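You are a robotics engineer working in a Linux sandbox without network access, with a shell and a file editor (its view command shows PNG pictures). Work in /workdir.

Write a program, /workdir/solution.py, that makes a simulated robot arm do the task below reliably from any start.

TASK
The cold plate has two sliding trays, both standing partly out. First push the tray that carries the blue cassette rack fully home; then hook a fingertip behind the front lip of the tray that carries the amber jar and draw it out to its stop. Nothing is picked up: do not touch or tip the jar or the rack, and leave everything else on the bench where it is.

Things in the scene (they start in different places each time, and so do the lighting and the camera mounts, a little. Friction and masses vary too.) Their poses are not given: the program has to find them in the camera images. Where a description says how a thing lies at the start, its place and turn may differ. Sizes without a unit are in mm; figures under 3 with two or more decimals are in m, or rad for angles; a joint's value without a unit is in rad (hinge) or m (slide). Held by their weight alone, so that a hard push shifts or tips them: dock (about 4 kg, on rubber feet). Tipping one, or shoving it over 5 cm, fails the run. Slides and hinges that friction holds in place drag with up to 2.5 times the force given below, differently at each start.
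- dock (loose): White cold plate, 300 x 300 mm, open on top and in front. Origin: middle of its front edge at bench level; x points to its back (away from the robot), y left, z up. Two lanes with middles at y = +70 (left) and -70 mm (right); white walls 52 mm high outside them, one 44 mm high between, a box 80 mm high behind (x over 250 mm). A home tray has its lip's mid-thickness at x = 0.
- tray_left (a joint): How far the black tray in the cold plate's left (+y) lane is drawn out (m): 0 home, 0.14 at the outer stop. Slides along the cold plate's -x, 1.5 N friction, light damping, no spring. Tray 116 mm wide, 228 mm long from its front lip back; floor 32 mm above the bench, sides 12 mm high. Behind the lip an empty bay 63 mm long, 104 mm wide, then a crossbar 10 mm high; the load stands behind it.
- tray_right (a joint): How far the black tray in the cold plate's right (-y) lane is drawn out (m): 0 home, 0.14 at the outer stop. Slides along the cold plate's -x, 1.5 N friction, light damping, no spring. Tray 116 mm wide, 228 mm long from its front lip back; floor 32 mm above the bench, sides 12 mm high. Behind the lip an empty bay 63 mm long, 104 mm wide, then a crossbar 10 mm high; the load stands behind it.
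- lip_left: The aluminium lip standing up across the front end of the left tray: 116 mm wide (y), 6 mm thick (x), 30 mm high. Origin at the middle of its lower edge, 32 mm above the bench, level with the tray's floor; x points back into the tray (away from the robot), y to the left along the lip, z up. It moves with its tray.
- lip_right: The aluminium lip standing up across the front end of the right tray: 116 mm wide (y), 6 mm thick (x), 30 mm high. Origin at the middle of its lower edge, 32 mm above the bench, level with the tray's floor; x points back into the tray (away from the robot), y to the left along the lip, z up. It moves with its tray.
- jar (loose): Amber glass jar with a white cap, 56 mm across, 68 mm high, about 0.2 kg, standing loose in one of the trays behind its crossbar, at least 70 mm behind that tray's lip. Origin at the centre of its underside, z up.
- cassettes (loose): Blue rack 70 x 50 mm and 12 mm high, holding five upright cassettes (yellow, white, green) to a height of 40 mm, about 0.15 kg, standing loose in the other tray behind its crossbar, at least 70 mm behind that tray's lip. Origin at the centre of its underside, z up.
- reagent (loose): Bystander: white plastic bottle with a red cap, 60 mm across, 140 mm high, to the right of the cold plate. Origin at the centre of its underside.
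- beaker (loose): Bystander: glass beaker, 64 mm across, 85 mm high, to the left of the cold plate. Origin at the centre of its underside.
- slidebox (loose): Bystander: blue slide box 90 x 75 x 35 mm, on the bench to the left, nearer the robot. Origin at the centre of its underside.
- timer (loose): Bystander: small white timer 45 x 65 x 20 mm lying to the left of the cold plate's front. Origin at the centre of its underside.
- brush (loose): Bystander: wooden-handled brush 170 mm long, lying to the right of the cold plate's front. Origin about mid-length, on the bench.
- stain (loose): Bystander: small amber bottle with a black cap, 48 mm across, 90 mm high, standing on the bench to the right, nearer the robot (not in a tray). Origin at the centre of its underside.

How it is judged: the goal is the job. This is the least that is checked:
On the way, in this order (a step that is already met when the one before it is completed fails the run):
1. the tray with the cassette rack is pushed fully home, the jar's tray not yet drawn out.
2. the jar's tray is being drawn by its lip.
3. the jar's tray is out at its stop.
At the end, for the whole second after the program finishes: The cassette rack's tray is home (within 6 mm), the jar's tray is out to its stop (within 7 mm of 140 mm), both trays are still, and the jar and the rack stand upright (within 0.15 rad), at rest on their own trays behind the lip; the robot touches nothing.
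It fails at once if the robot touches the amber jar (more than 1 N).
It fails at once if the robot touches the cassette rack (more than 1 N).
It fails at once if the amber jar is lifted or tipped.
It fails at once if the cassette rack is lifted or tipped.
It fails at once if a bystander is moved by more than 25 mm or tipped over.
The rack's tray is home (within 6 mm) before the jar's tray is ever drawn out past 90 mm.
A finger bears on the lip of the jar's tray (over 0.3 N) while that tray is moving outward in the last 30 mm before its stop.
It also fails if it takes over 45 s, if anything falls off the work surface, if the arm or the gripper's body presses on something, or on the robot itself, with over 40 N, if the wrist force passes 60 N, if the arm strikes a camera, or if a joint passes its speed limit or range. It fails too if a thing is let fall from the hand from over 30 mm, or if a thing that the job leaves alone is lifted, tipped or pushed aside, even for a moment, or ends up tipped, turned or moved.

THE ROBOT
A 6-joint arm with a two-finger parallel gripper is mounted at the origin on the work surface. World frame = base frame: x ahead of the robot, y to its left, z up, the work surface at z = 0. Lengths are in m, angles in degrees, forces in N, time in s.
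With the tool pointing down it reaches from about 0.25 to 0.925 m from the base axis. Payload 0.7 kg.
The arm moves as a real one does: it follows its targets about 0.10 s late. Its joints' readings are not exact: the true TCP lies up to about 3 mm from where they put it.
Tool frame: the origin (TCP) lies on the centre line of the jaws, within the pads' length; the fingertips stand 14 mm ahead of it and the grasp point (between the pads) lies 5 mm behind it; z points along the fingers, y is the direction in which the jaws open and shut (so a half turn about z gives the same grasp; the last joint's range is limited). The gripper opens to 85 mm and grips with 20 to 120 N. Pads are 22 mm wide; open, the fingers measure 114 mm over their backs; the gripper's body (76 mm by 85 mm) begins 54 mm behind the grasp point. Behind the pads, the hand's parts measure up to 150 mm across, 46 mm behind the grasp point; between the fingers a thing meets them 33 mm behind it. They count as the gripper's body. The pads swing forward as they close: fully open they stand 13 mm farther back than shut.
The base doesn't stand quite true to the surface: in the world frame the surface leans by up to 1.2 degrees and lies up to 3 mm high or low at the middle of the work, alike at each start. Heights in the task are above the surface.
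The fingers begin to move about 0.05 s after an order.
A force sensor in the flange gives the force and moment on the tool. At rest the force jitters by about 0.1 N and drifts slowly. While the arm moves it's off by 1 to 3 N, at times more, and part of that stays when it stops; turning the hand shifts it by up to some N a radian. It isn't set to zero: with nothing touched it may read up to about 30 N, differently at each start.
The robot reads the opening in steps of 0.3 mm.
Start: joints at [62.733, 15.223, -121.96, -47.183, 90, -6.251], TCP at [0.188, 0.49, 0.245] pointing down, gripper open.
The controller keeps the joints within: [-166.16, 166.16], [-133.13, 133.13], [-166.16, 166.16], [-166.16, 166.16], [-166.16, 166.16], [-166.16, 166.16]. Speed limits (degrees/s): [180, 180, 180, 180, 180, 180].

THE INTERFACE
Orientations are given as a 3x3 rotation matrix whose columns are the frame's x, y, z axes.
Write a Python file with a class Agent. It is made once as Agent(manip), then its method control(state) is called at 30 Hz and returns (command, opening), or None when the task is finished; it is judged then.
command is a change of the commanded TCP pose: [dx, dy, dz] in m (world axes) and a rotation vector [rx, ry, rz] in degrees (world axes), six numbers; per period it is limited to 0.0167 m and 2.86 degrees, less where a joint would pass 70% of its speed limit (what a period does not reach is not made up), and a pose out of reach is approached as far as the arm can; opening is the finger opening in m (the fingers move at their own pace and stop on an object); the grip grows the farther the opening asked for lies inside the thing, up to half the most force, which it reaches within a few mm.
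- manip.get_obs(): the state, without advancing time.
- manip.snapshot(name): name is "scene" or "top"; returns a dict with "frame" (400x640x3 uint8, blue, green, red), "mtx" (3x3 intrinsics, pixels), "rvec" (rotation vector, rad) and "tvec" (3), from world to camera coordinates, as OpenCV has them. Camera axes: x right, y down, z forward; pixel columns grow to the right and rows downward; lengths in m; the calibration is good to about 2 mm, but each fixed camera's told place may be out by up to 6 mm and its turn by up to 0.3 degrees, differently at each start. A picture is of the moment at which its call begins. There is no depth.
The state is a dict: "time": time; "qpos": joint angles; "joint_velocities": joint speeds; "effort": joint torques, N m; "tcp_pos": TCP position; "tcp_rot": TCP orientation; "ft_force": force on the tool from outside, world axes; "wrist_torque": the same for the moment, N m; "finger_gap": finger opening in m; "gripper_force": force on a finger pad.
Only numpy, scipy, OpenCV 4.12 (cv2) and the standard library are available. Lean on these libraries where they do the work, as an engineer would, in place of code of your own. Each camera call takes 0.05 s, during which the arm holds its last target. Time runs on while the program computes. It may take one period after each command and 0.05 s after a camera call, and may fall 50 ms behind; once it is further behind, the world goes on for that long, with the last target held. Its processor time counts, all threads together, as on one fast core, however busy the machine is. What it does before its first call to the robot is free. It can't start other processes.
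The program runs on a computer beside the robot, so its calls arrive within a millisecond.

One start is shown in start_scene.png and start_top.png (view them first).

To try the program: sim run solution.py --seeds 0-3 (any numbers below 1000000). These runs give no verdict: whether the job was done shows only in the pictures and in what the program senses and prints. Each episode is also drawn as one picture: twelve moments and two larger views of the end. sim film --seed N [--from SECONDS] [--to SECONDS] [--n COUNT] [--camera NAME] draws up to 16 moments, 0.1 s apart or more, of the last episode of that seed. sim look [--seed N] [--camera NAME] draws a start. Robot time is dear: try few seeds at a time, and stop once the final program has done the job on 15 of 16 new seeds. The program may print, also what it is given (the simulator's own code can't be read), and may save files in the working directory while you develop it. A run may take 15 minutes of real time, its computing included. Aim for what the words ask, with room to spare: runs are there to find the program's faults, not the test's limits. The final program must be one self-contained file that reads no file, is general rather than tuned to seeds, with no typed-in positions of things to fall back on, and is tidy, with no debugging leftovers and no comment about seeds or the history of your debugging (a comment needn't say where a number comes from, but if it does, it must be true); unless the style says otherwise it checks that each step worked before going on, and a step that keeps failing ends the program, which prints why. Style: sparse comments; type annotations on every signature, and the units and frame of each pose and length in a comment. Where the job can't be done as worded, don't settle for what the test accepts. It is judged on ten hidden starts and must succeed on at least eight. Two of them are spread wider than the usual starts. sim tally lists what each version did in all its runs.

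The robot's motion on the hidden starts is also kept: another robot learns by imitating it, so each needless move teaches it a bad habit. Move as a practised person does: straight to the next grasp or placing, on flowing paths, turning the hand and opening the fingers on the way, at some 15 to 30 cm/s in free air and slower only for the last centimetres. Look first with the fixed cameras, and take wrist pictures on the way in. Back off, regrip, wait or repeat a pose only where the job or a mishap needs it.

View /workdir/start_scene.png

View /workdir/start_top.png

```bash
cd /workdir; ls -la; sim --help; sim run --help; sim look --help; sim film --help; python3 -V; nproc
```

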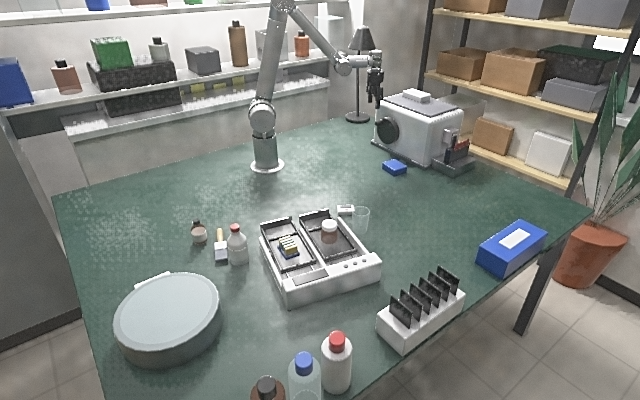

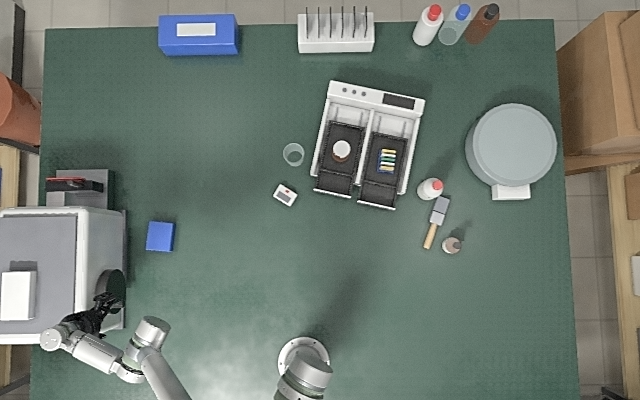

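```text
total 760
drwxr-xr-x  3 agent agent   4096 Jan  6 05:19 .
drwxr-xr-x 23 root  root    4096 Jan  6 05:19 ..
drwxr-xr-x  2 agent agent   4096 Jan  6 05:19 pics
-rw-r--r--  1 agent agent 394874 Jan  1  1970 start_scene.png
-rw-r--r--  1 agent agent 364798 Jan  1  1970 start_top.png
usage: sim [-h] {run,look,film,tally} ...

positional arguments:
  {run,look,film,tally}

options:
  -h, --help            show this help message and exit
usage: sim run [-h] [--seeds SEEDS] [--film] program

positional arguments:
  program

options:
  -h, --help     show this help message and exit
  --seeds SEEDS
  --film
usage: sim look [-h] [--seed SEED] [--camera CAMERA]

options:
  -h, --help       show this help message and exit
  --seed SEED
  --camera CAMERA
usage: sim film [-h] [--seed SEED] [--from START] [--to STOP] [--n N]
                [--camera CAMERA]

options:
  -h, --help       show this help message and exit
  --seed SEED
  --from START
  --to STOP
  --n N
  --camera CAMERA
Python 3.13.15
4
```

```bash
cd /workdir; mkdir -p data; cat > grab.py <<'E'
import pickle, time, os, numpy as np
class Agent:
    def __init__(self, manip): self.m=manip
    def control(self, s):
        d={n:self.m.snapshot(n) for n in ("top","scene")}
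        d['state']=s
        n=len(os.listdir('/workdir/data'))
        pickle.dump(d,open(f'/workdir/data/g{n:02d}.pkl','wb'))
        if n==0: print(s,{k:{a:b for a,b in d[k].items() if a!='frame'} for k in('top','scene')})
        return None
E
time sim run grab.py --seeds 0-7; ls data pics; sim tally; python3 -c "import cv2,scipy,matplotlib"
```

```text
seed 0: ran (1.4 s)
  peaks (forces smoothed over 0.04 s; joint_speed as a share of its limit): {'wrist_N': 0.02, 'joint_speed': 0.0}
seed 1: ran (1.4 s)
  peaks (forces smoothed over 0.04 s; joint_speed as a share of its limit): {'wrist_N': 0.02, 'joint_speed': 0.0}
seed 2: ran (1.4 s)
  peaks (forces smoothed over 0.04 s; joint_speed as a share of its limit): {'wrist_N': 0.02, 'joint_speed': 0.0}
  printed:
    {'time': 0.0, 'qpos': array([  62.73312069,   15.25287985, -121.98628906,  -47.16230548,
             90.00000807,   -6.25080622]), 'joint_velocities': array([-0.02705831, -0.03264569,  0.02071033, -0.01422046,  0.04618305,
           -0.05830711]), 'effort': array([ 1.30936778e-01, -2.17955339e+01,  9.07821454e+00, -2.51618871e+00,
            2.54715206e-03, -8.85066598e-03]), 'tcp_pos': array([0.1881447 , 0.48980784, 0.24478934]), 'tcp_rot': array([[ 3.58629421e-01,  9.33479812e-01, -6.14723281e-04],
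           [ 9.33479062e-01, -3.58629918e-01, -1.19238835e-03],
           [-1.33352861e-03, -1.46205768e-04, -9.99999100e-01]]), 'ft_force': array([ -0.40467884,  -3.60990898, -14.59052198]), 'wrist_torque': array([ 0.12840709,  0.19764948, -0.05168198]), 'gripper_force': 0.0, 'finger_gap': 0.0854} {'top': {'mtx': array([[426.57139422,   0.        , 317.84997556],
           [  0.        , 426.57139422, 205.61424513],
           [  0.        ,   0.        ,   1.        ]]), 'rvec': array([ 2.1815532 , -2.15328104,  0.14955277]), 'tvec': array([-0.05733896,  0.49268096,  1.31397556])}, 'scene': {'mtx': array([[377.28159713,   0.        , 326.66076688],
           [  0.        , 377.28159713, 200.76417596],
           [  0.        ,   0.        ,   1.        ]]), 'rvec': array([ 1.99329237,  0.98430694, -0.53376533]), 'tvec': array([-0.25522296, -0.20081559,  1.78158578])}}
seed 3: ran (1.4 s)
  peaks (forces smoothed over 0.04 s; joint_speed as a share of its limit): {'wrist_N': 0.02, 'joint_speed': 0.0}
seed 4: ran (1.4 s)
  peaks (forces smoothed over 0.04 s; joint_speed as a share of its limit): {'wrist_N': 0.02, 'joint_speed': 0.0}
seed 5: ran (1.4 s)
  peaks (forces smoothed over 0.04 s; joint_speed as a share of its limit): {'wrist_N': 0.02, 'joint_speed': 0.0}
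seed 6: ran (1.4 s)
  peaks (forces smoothed over 0.04 s; joint_speed as a share of its limit): {'wrist_N': 0.02, 'joint_speed': 0.0}
seed 7: ran (1.4 s)
  peaks (forces smoothed over 0.04 s; joint_speed as a share of its limit): {'wrist_N': 0.02, 'joint_speed': 0.0}
8 run
data:
g00.pkl
g01.pkl
g02.pkl
g03.pkl
g04.pkl
g05.pkl
g06.pkl
g07.pkl

pics:
version 1, grab.py: 8 runs, on seeds 0-7; peak wrist force 0 N, highest fall 0 mm, largest shift of a thing to be left alone 0 mm
The program as it stands hasn't run.

real	0m10.353s
user	0m0.030s
sys	0m0.021s
Traceback (most recent call last):
  File "<string>", line 1, in <module>
    import cv2,scipy,matplotlib
ModuleNotFoundError: No module named 'matplotlib'
```

```bash
cd /workdir; cat > view.py <<'E'
import pickle,glob,cv2,numpy as np
fs=sorted(glob.glob('data/g*.pkl'))
for cam in('top','scene'):
    T=[]
    for f in fs:
        d=pickle.load(open(f,'rb'))[cam]
        R=cv2.Rodrigues(d['rvec'])[0];print(cam,(-R.T@d['tvec']).round(3),d['mtx'][0,0].round(1))
        p=cv2.projectPoints(np.array([[.62,0,.03]]),d['rvec'],d['tvec'],d['mtx'],None)[0].ravel().astype(int)
        T.append(cv2.resize(d['frame'][max(p[1]-90,0):max(p[1]-90,0)+180,p[0]-120:p[0]+120],None,fx=2,fy=2,interpolation=cv2.INTER_CUBIC))
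    cv2.imwrite(f'm_{cam}.png',np.vstack([np.hstack(T[:4]),np.hstack(T[4:8])]))
E
python3 view.py
```

View /workdir/m_top.png

View /workdir/m_scene.png

```text
top [ 0.332 -0.029  1.364] 426.6
top [ 0.346 -0.044  1.363] 426.6
top [ 0.339 -0.055  1.336] 426.6
top [ 0.321 -0.045  1.357] 426.6
top [ 0.323 -0.057  1.358] 426.6
top [ 0.32  -0.054  1.34 ] 426.6
top [ 0.359 -0.06   1.35 ] 426.6
top [ 0.333 -0.034  1.347] 426.6
scene [ 1.423 -0.742  0.839] 377.3
scene [ 1.423 -0.759  0.841] 377.3
scene [ 1.404 -0.75   0.854] 377.3
scene [ 1.407 -0.773  0.817] 377.3
scene [ 1.419 -0.734  0.841] 377.3
scene [ 1.397 -0.765  0.816] 377.3
scene [ 1.406 -0.757  0.847] 377.3
scene [ 1.41  -0.763  0.842] 377.3
```

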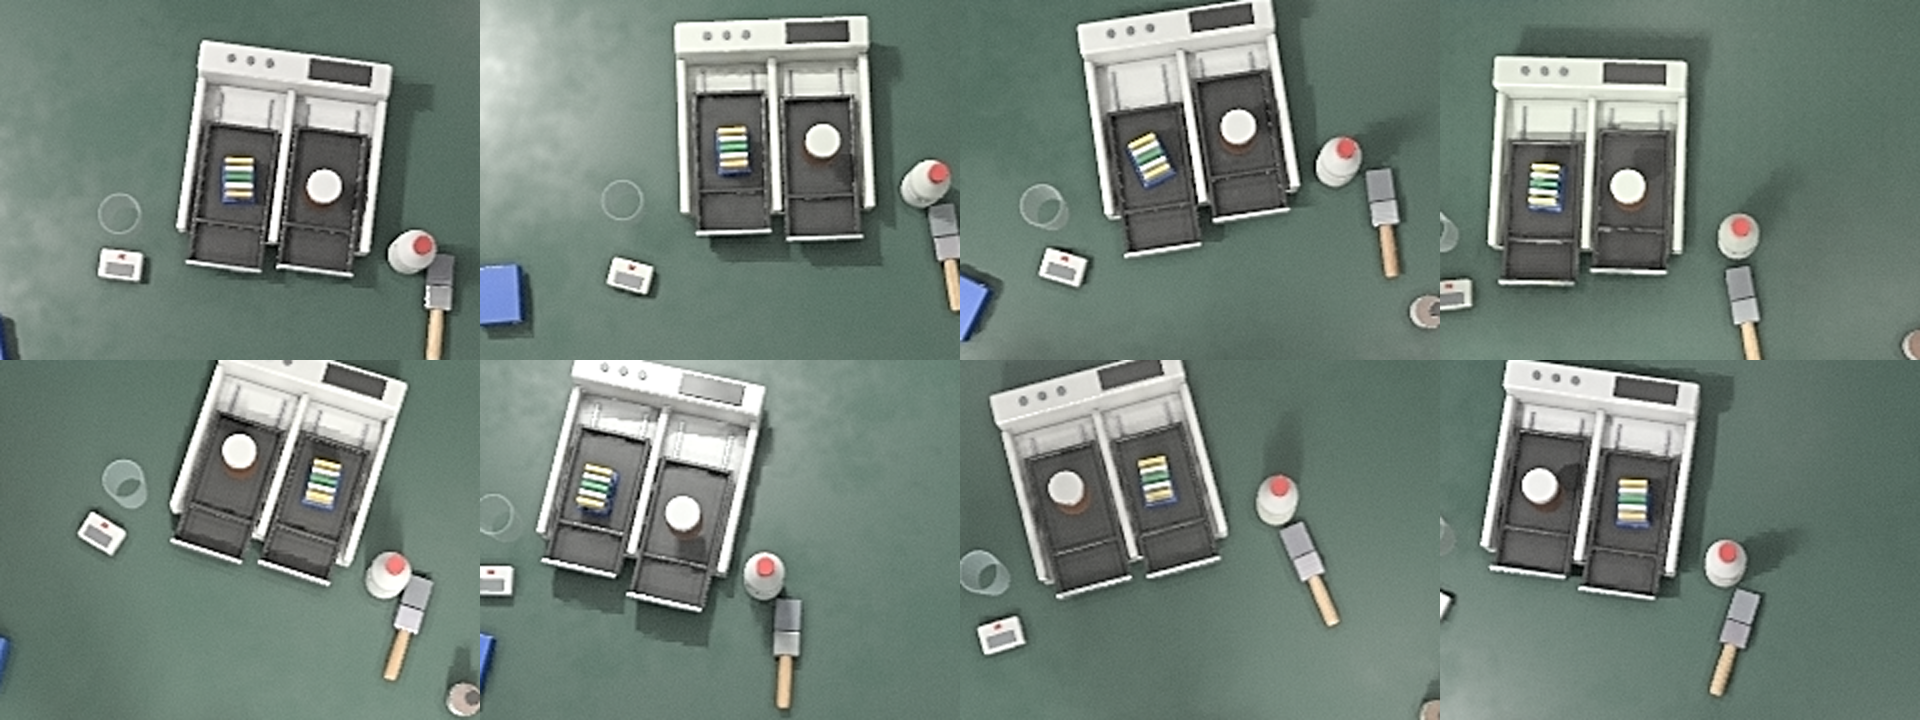

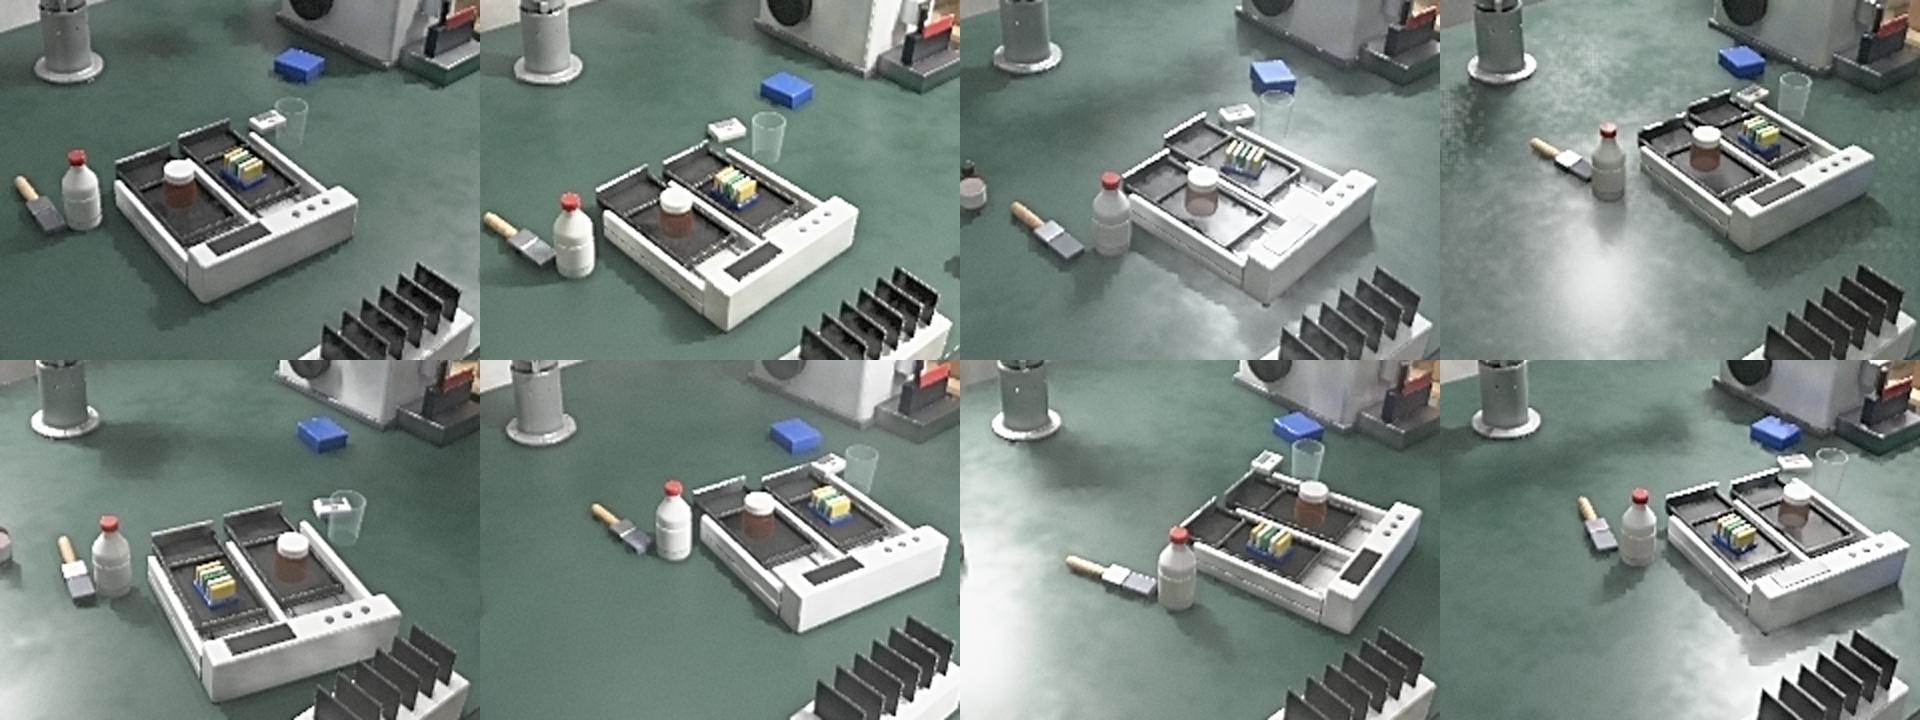

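```bash
cd /workdir; cat > v2.py <<'E'
import pickle,glob,cv2,numpy as np
fs=sorted(glob.glob('data/g*.pkl'))
T=[]
for i in (1,5):
    d=pickle.load(open(fs[i],'rb'))['top']
    g=cv2.cvtColor(d['frame'],cv2.COLOR_BGR2GRAY)
    p=cv2.projectPoints(np.array([[.62,0,.03]]),d['rvec'],d['tvec'],d['mtx'],None)[0].ravel().astype(int)
    o=(25,-20) if i==1 else (-30,-20)
    T.append(cv2.resize(d['frame'][p[1]+o[1]-75:p[1]+o[1]+75,p[0]+o[0]-65:p[0]+o[0]+65],None,fx=7,fy=7,interpolation=cv2.INTER_CUBIC))
cv2.imwrite('z.png',np.hstack(T))
E
python3 v2.py
```

View /workdir/z.png

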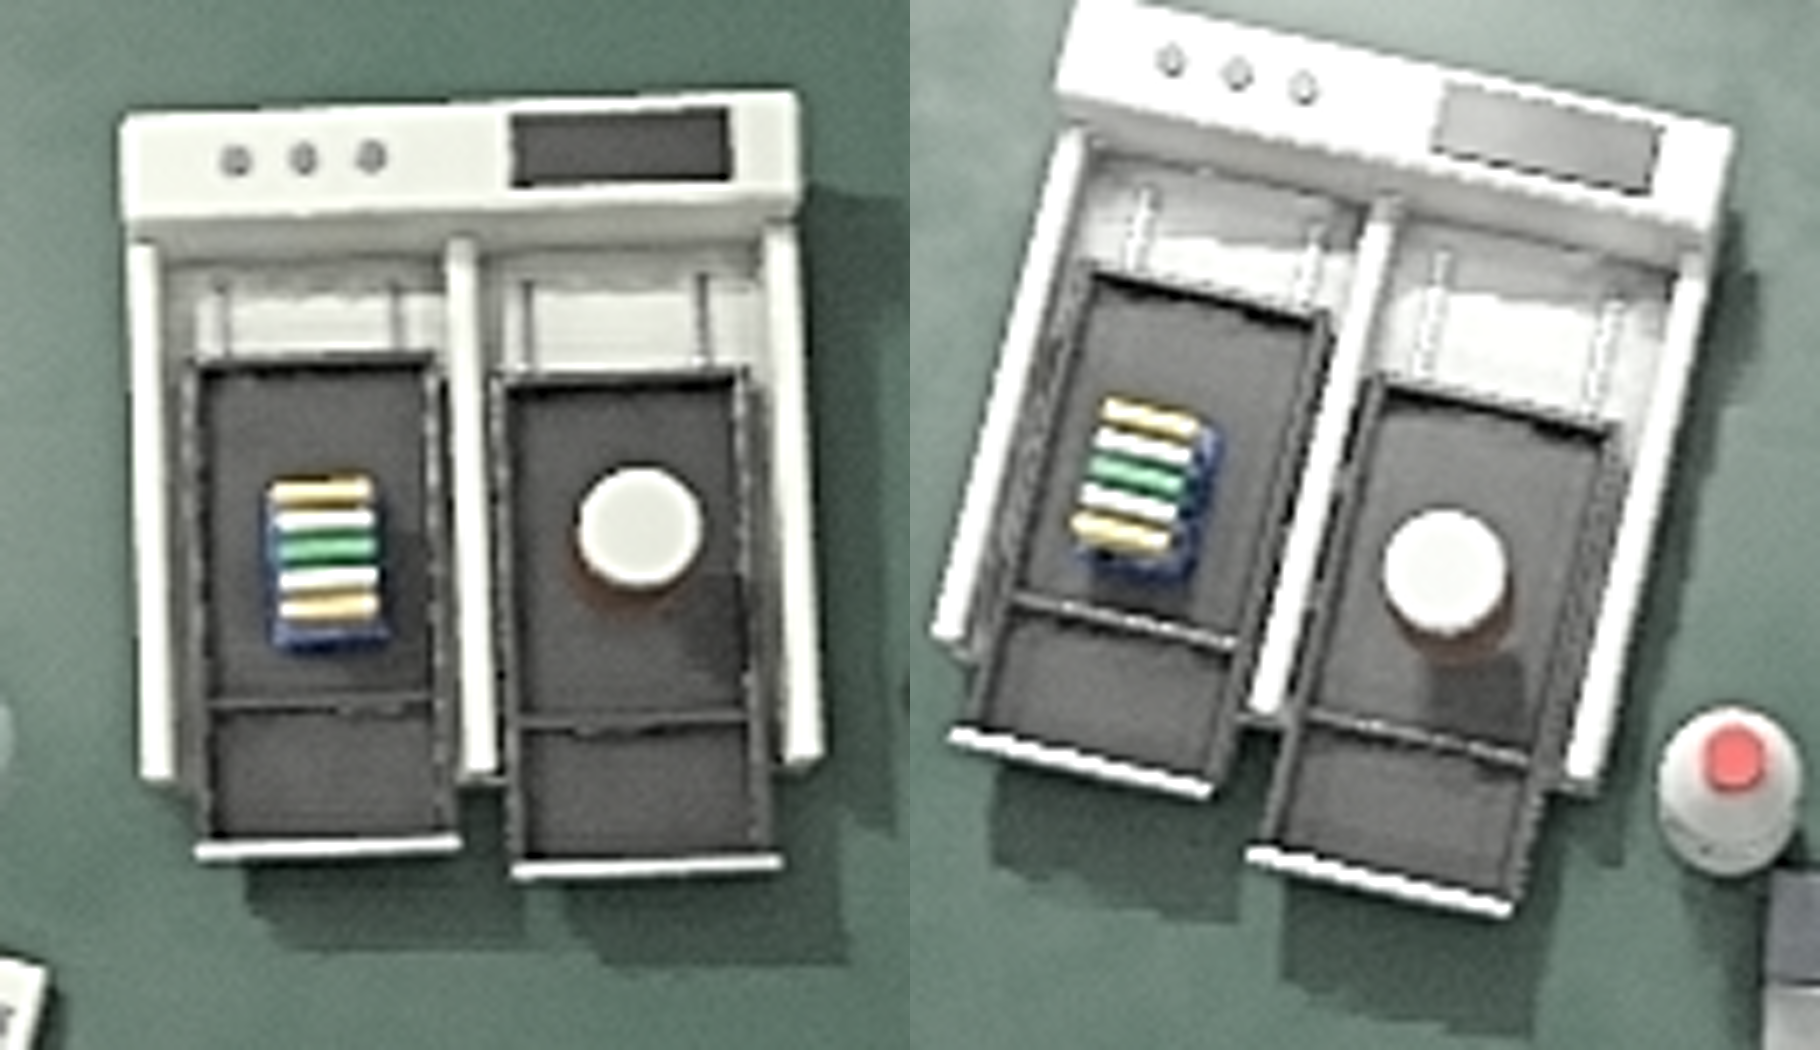

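```bash
cd /workdir; cat > solution.py <<'E'
"""Push the cassette rack's tray home, then hook the jar's tray and draw it out.

Lengths are in m, angles in rad, forces in N and times in s unless marked.
World frame: the robot's base. Dock frame: origin at the middle of the cold
plate's front edge on the bench, x to its back, y left, z up.
"""
from __future__ import annotations

from collections.abc import Generator
from dataclasses import dataclass
from typing import Any

import cv2
import numpy as np
from scipy.ndimage import gaussian_filter1d
from scipy.spatial.transform import Rotation

Command = tuple[np.ndarray, float]  # TCP step (m, deg; world axes), finger opening (m)
Steps = Generator[Command, None, Any]

DT = 1 / 30  # s

# Cold plate, m, dock frame.
LANES = (0.070, -0.070)  # y of the lanes' middles
WALLS = ((0.144, 0.052), (0.0, 0.044), (-0.144, 0.052))  # (y, z) of the walls' tops
BOX_BACK, BOX_TOP = 0.300, 0.080
STROKE = 0.140
LIP_HALF, LIP_TOP = 0.003, 0.062
TRAY_BACK, TRAY_TOP = 0.225, 0.044  # back edge: distance behind the lip's middle, height


class StepFailed(Exception):
    """A step of the job did not work; the message says why."""


@dataclass
class Frame:
    """A level frame on the bench."""

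    origin: np.ndarray  # m, world
    yaw: float  # rad, about world z

    @property
    def rot(self) -> np.ndarray:
        return Rotation.from_euler("z", self.yaw).as_matrix()

    def to_world(self, p: np.ndarray) -> np.ndarray:
        """p: m, this frame; returns m, world."""
        return np.asarray(p) @ self.rot.T + self.origin

    def to_local(self, p: np.ndarray) -> np.ndarray:
        """p: m, world; returns m, this frame."""
        return (np.asarray(p) - self.origin) @ self.rot


class View:
    """One picture from the top camera."""

    def __init__(self, shot: dict[str, Any]) -> None:
        self.colour = shot["frame"]
        self.white = self.colour.min(axis=2).astype(np.float32)
        pose = np.column_stack([cv2.Rodrigues(np.asarray(shot["rvec"], float))[0], np.ravel(shot["tvec"])])
        self.projection = shot["mtx"] @ pose  # world (m) to pixels

    def plan(self, frame: Frame, xs: np.ndarray, ys: np.ndarray, z: float, colour: bool = False) -> np.ndarray:
        """The picture on a level grid, rows along xs, columns along ys (m, in frame)."""
        grid = np.eye(4)[:, :3]
        grid[:3, 0] = frame.rot[:, 1] * (ys[1] - ys[0])
        grid[:3, 1] = frame.rot[:, 0] * (xs[1] - xs[0])
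        grid[:, 2] = [*frame.to_world([xs[0], ys[0], z]), 1.0]
        return cv2.warpPerspective(self.colour if colour else self.white, self.projection @ grid,
                                   (len(ys), len(xs)), flags=cv2.INTER_LINEAR | cv2.WARP_INVERSE_MAP)


def span(low: float, high: float, step: float = 0.0005) -> np.ndarray:
    """Evenly spaced coordinates, m."""
    return np.arange(low, high + step / 2, step)


def ridge(profile: np.ndarray, half_width: int) -> np.ndarray:
    """How much brighter each sample is than both of its flanks (half_width in samples)."""
    smooth = np.pad(gaussian_filter1d(profile, half_width / 3), half_width, mode="edge")
    return smooth[half_width:-half_width] - (smooth[:-2 * half_width] + smooth[2 * half_width:]) / 2


def slope(profile: np.ndarray) -> np.ndarray:
    """Rise in brightness over some 5 mm of a profile sampled every 0.5 mm."""
    return 10 * gaussian_filter1d(profile, 3, order=1)


def match_dock(view: View) -> tuple[Frame, float]:
    """Rough dock frame (world) from its pattern of white walls and black trays, and the match score."""
    cell = 0.006  # m
    tx, ty = np.meshgrid(span(0.0, 0.324, cell), span(-0.174, 0.174, cell), indexing="ij")  # m, dock
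    template = np.full(tx.shape, 0.35, np.float32)
    inside = (abs(ty) < 0.151) & (tx < BOX_BACK + 0.008)
    template[inside & (tx < 0.17)] = 0.2
    template[inside & (tx >= 0.17)] = 0.65
    template[inside & (tx > 0.255)] = 0.9
    for y, _ in WALLS:
        template[inside & (abs(ty - y) < 0.007)] = 1.0
    template = cv2.GaussianBlur(template, (0, 0), 0.8)
    xs = ys = span(-0.54, 0.54, cell)
    best, best_score = Frame(np.zeros(3), 0.0), -1.0
    for yaw in np.radians(np.arange(-48, 49, 4)):
        search = Frame(np.array([0.62, 0.0, 0.0]), yaw)  # middle of the arm's reach ahead
        image = cv2.GaussianBlur(view.plan(search, xs, ys, WALLS[0][1]), (0, 0), 0.8)
        _, score, _, (col, row) = cv2.minMaxLoc(cv2.matchTemplate(image, template, cv2.TM_CCOEFF_NORMED))
        if score > best_score:
            best, best_score = Frame(search.to_world([xs[row], ys[col] - ty[0, 0], 0.0]), yaw), score
    return best, best_score


def refine_dock(view: View, dock: Frame) -> tuple[Frame, float]:
    """Dock frame (world) fitted to the walls and the box, and the walls' rms misfit (m)."""
    for reach in (0.022, 0.014, 0.014):
        across, along, offset = span(-reach, reach), [], []
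        for y, z in WALLS:
            for x in (0.04, 0.09, 0.14, 0.19):
                profile = view.plan(dock, span(x - 0.025, x + 0.025, 0.002), y + across, z).mean(axis=0)
                along.append(x)
                offset.append(across[ridge(profile, 20).argmax()])
        turn, dy = np.polyfit(along, offset, 1)
        misfit = float(np.std(offset - turn * np.array(along)))
        dock = Frame(dock.to_world([0.0, dy, 0.0]), dock.yaw + turn)
        fronts = sum(view.plan(dock, across, y + span(-0.003, 0.003), z).mean(axis=1) for y, z in WALLS[::2])
        back = view.plan(dock, BOX_BACK + across, span(0.0, 0.13, 0.002), BOX_TOP).mean(axis=1)
        front_dx, back_dx = across[slope(fronts).argmax()], across[slope(back).argmin()]
        print('  ', round(front_dx*1e3,1), round(back_dx*1e3,1), (np.reshape(offset,(3,4)).mean(1)*1e3).round(1))
        dock = Frame(dock.to_world([front_dx, 0.0, 0.0]), dock.yaw)
    return dock, misfit
E
cat > tp.py <<'E'
import pickle,glob,time,cv2,numpy as np
from solution import *
T=[]
for f in sorted(glob.glob('data/g*.pkl')):
    v=View(pickle.load(open(f,'rb'))['top']);t=time.process_time()
    d,s=match_dock(v);d2,m=refine_dock(v,d)
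    print(f,d.origin.round(3),round(np.degrees(d.yaw)),round(s,2),d2.origin.round(4),round(np.degrees(d2.yaw),1),round(m*1e3,1),round(time.process_time()-t,3))
    for y in LANES:
        s=span(-.02,.16)
        lip=ridge(view_l:=v.plan(d2,-s,y+span(-.05,.05,.002),LIP_TOP).mean(1),14)
        bk=-slope(v.plan(d2,TRAY_BACK-s,y+span(-.05,.05,.002),TRAY_TOP).mean(1))
        print('     lip',round(s[lip.argmax()]*1e3,1),round(lip.max()),'back',round(s[bk.argmax()]*1e3,1),round(bk.max()))
    T.append(v.plan(d2,span(-.12,.33,.001)[::-1],span(-.2,.2,.001)[::-1],.052,True))
cv2.imwrite('z.png',np.vstack([np.hstack(T[:4]),np.hstack(T[4:8])]))
E
python3 tp.py
```

View /workdir/z.png

```text
   3.0 -2.0 [ 0.5  0.1 -0.1]
   0.0 -5.0 [ 0.3  0.  -0.2]
   0.0 -5.0 [ 0.1  0.  -0.4]
data/g00.pkl [ 0.523 -0.047  0.   ] -8 0.74 [ 0.5251 -0.0498  0.    ] -6.7 0.3 0.065
     lip 51.5 108 back 47.0 119
     lip 39.5 115 back 35.5 122
   -2.5 -8.5 [-1.2 -1.  -1.5]
   0.0 -6.0 [ 0.1  0.4 -0.5]
   0.0 -6.0 [ 0.   0.5 -0.4]
data/g01.pkl [ 0.578 -0.087  0.   ] 4 0.73 [ 0.5755 -0.0869  0.    ] 3.2 0.4 0.054
     lip 35.0 129 back 31.0 112
     lip 48.5 123 back 44.5 125
   4.5 -1.5 [2.5 2.3 2.5]
   0.0 -6.5 [ 0.1 -0.1  0. ]
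   0.0 -6.5 [ 0.1 -0.1  0.1]
data/g02.pkl [ 0.584 -0.005  0.   ] 8 0.71 [ 0.5885 -0.0023  0.    ] 8.2 0.2 0.055
     lip 68.5 122 back 64.0 109
     lip 35.5 125 back 31.0 108
   5.5 -0.5 [1.8 1.5 1.3]
   0.0 -6.0 [ 0.5  0.  -0.2]
   0.0 -6.0 [ 0.3  0.  -0.5]
data/g03.pkl [0.51  0.152 0.   ] -4 0.73 [0.5158 0.1508 0.    ] -2.8 0.3 0.049
     lip 57.0 119 back 52.5 78
     lip 36.0 124 back 32.0 66
   -4.0 -3.0 [2.  2.5 3. ]
   0.0 1.5 [-0.4 -0.2  0.5]
   0.0 1.5 [-0.4 -0.1  0.5]
data/g04.pkl [ 0.623 -0.032  0.   ] -16 0.73 [ 0.6207 -0.0267  0.    ] -17.0 0.4 0.05
     lip 45.5 130 back 42.0 87
     lip 37.0 134 back 33.0 78
   -0.5 -6.0 [-3.1 -3.2 -4.2]
   0.0 -5.5 [ 0.4  0.3 -0.7]
   0.0 -5.5 [ 0.4  0.4 -0.7]
data/g05.pkl [0.596 0.146 0.   ] -12 0.69 [0.5941 0.1405 0.    ] -10.8 0.6 0.049
     lip 42.0 134 back 43.0 151
     lip 65.5 136 back 66.5 133
   3.5 -2.0 [-0.5 -0.5 -0.6]
   0.5 -5.5 [ 0.3  0.1 -0.1]
   -0.5 -6.0 [ 0.   0.  -0.2]
data/g06.pkl [0.59  0.104 0.   ] 16 0.76 [0.5937 0.1044 0.    ] 15.9 0.2 0.032
     lip 32.5 114 back 27.0 76
     lip 39.5 126 back 34.5 71
   2.5 -4.0 [-0.5 -0.2 -0.7]
   0.0 -6.5 [ 0.   0.3 -0.1]
   0.0 -6.5 [ 0.   0.1 -0.1]
data/g07.pkl [0.588 0.162 0.   ] -8 0.72 [0.5909 0.1627 0.    ] -8.8 0.2 0.034
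     lip 32.0 127 back 27.0 97
     lip 45.0 121 back 41.0 85
```

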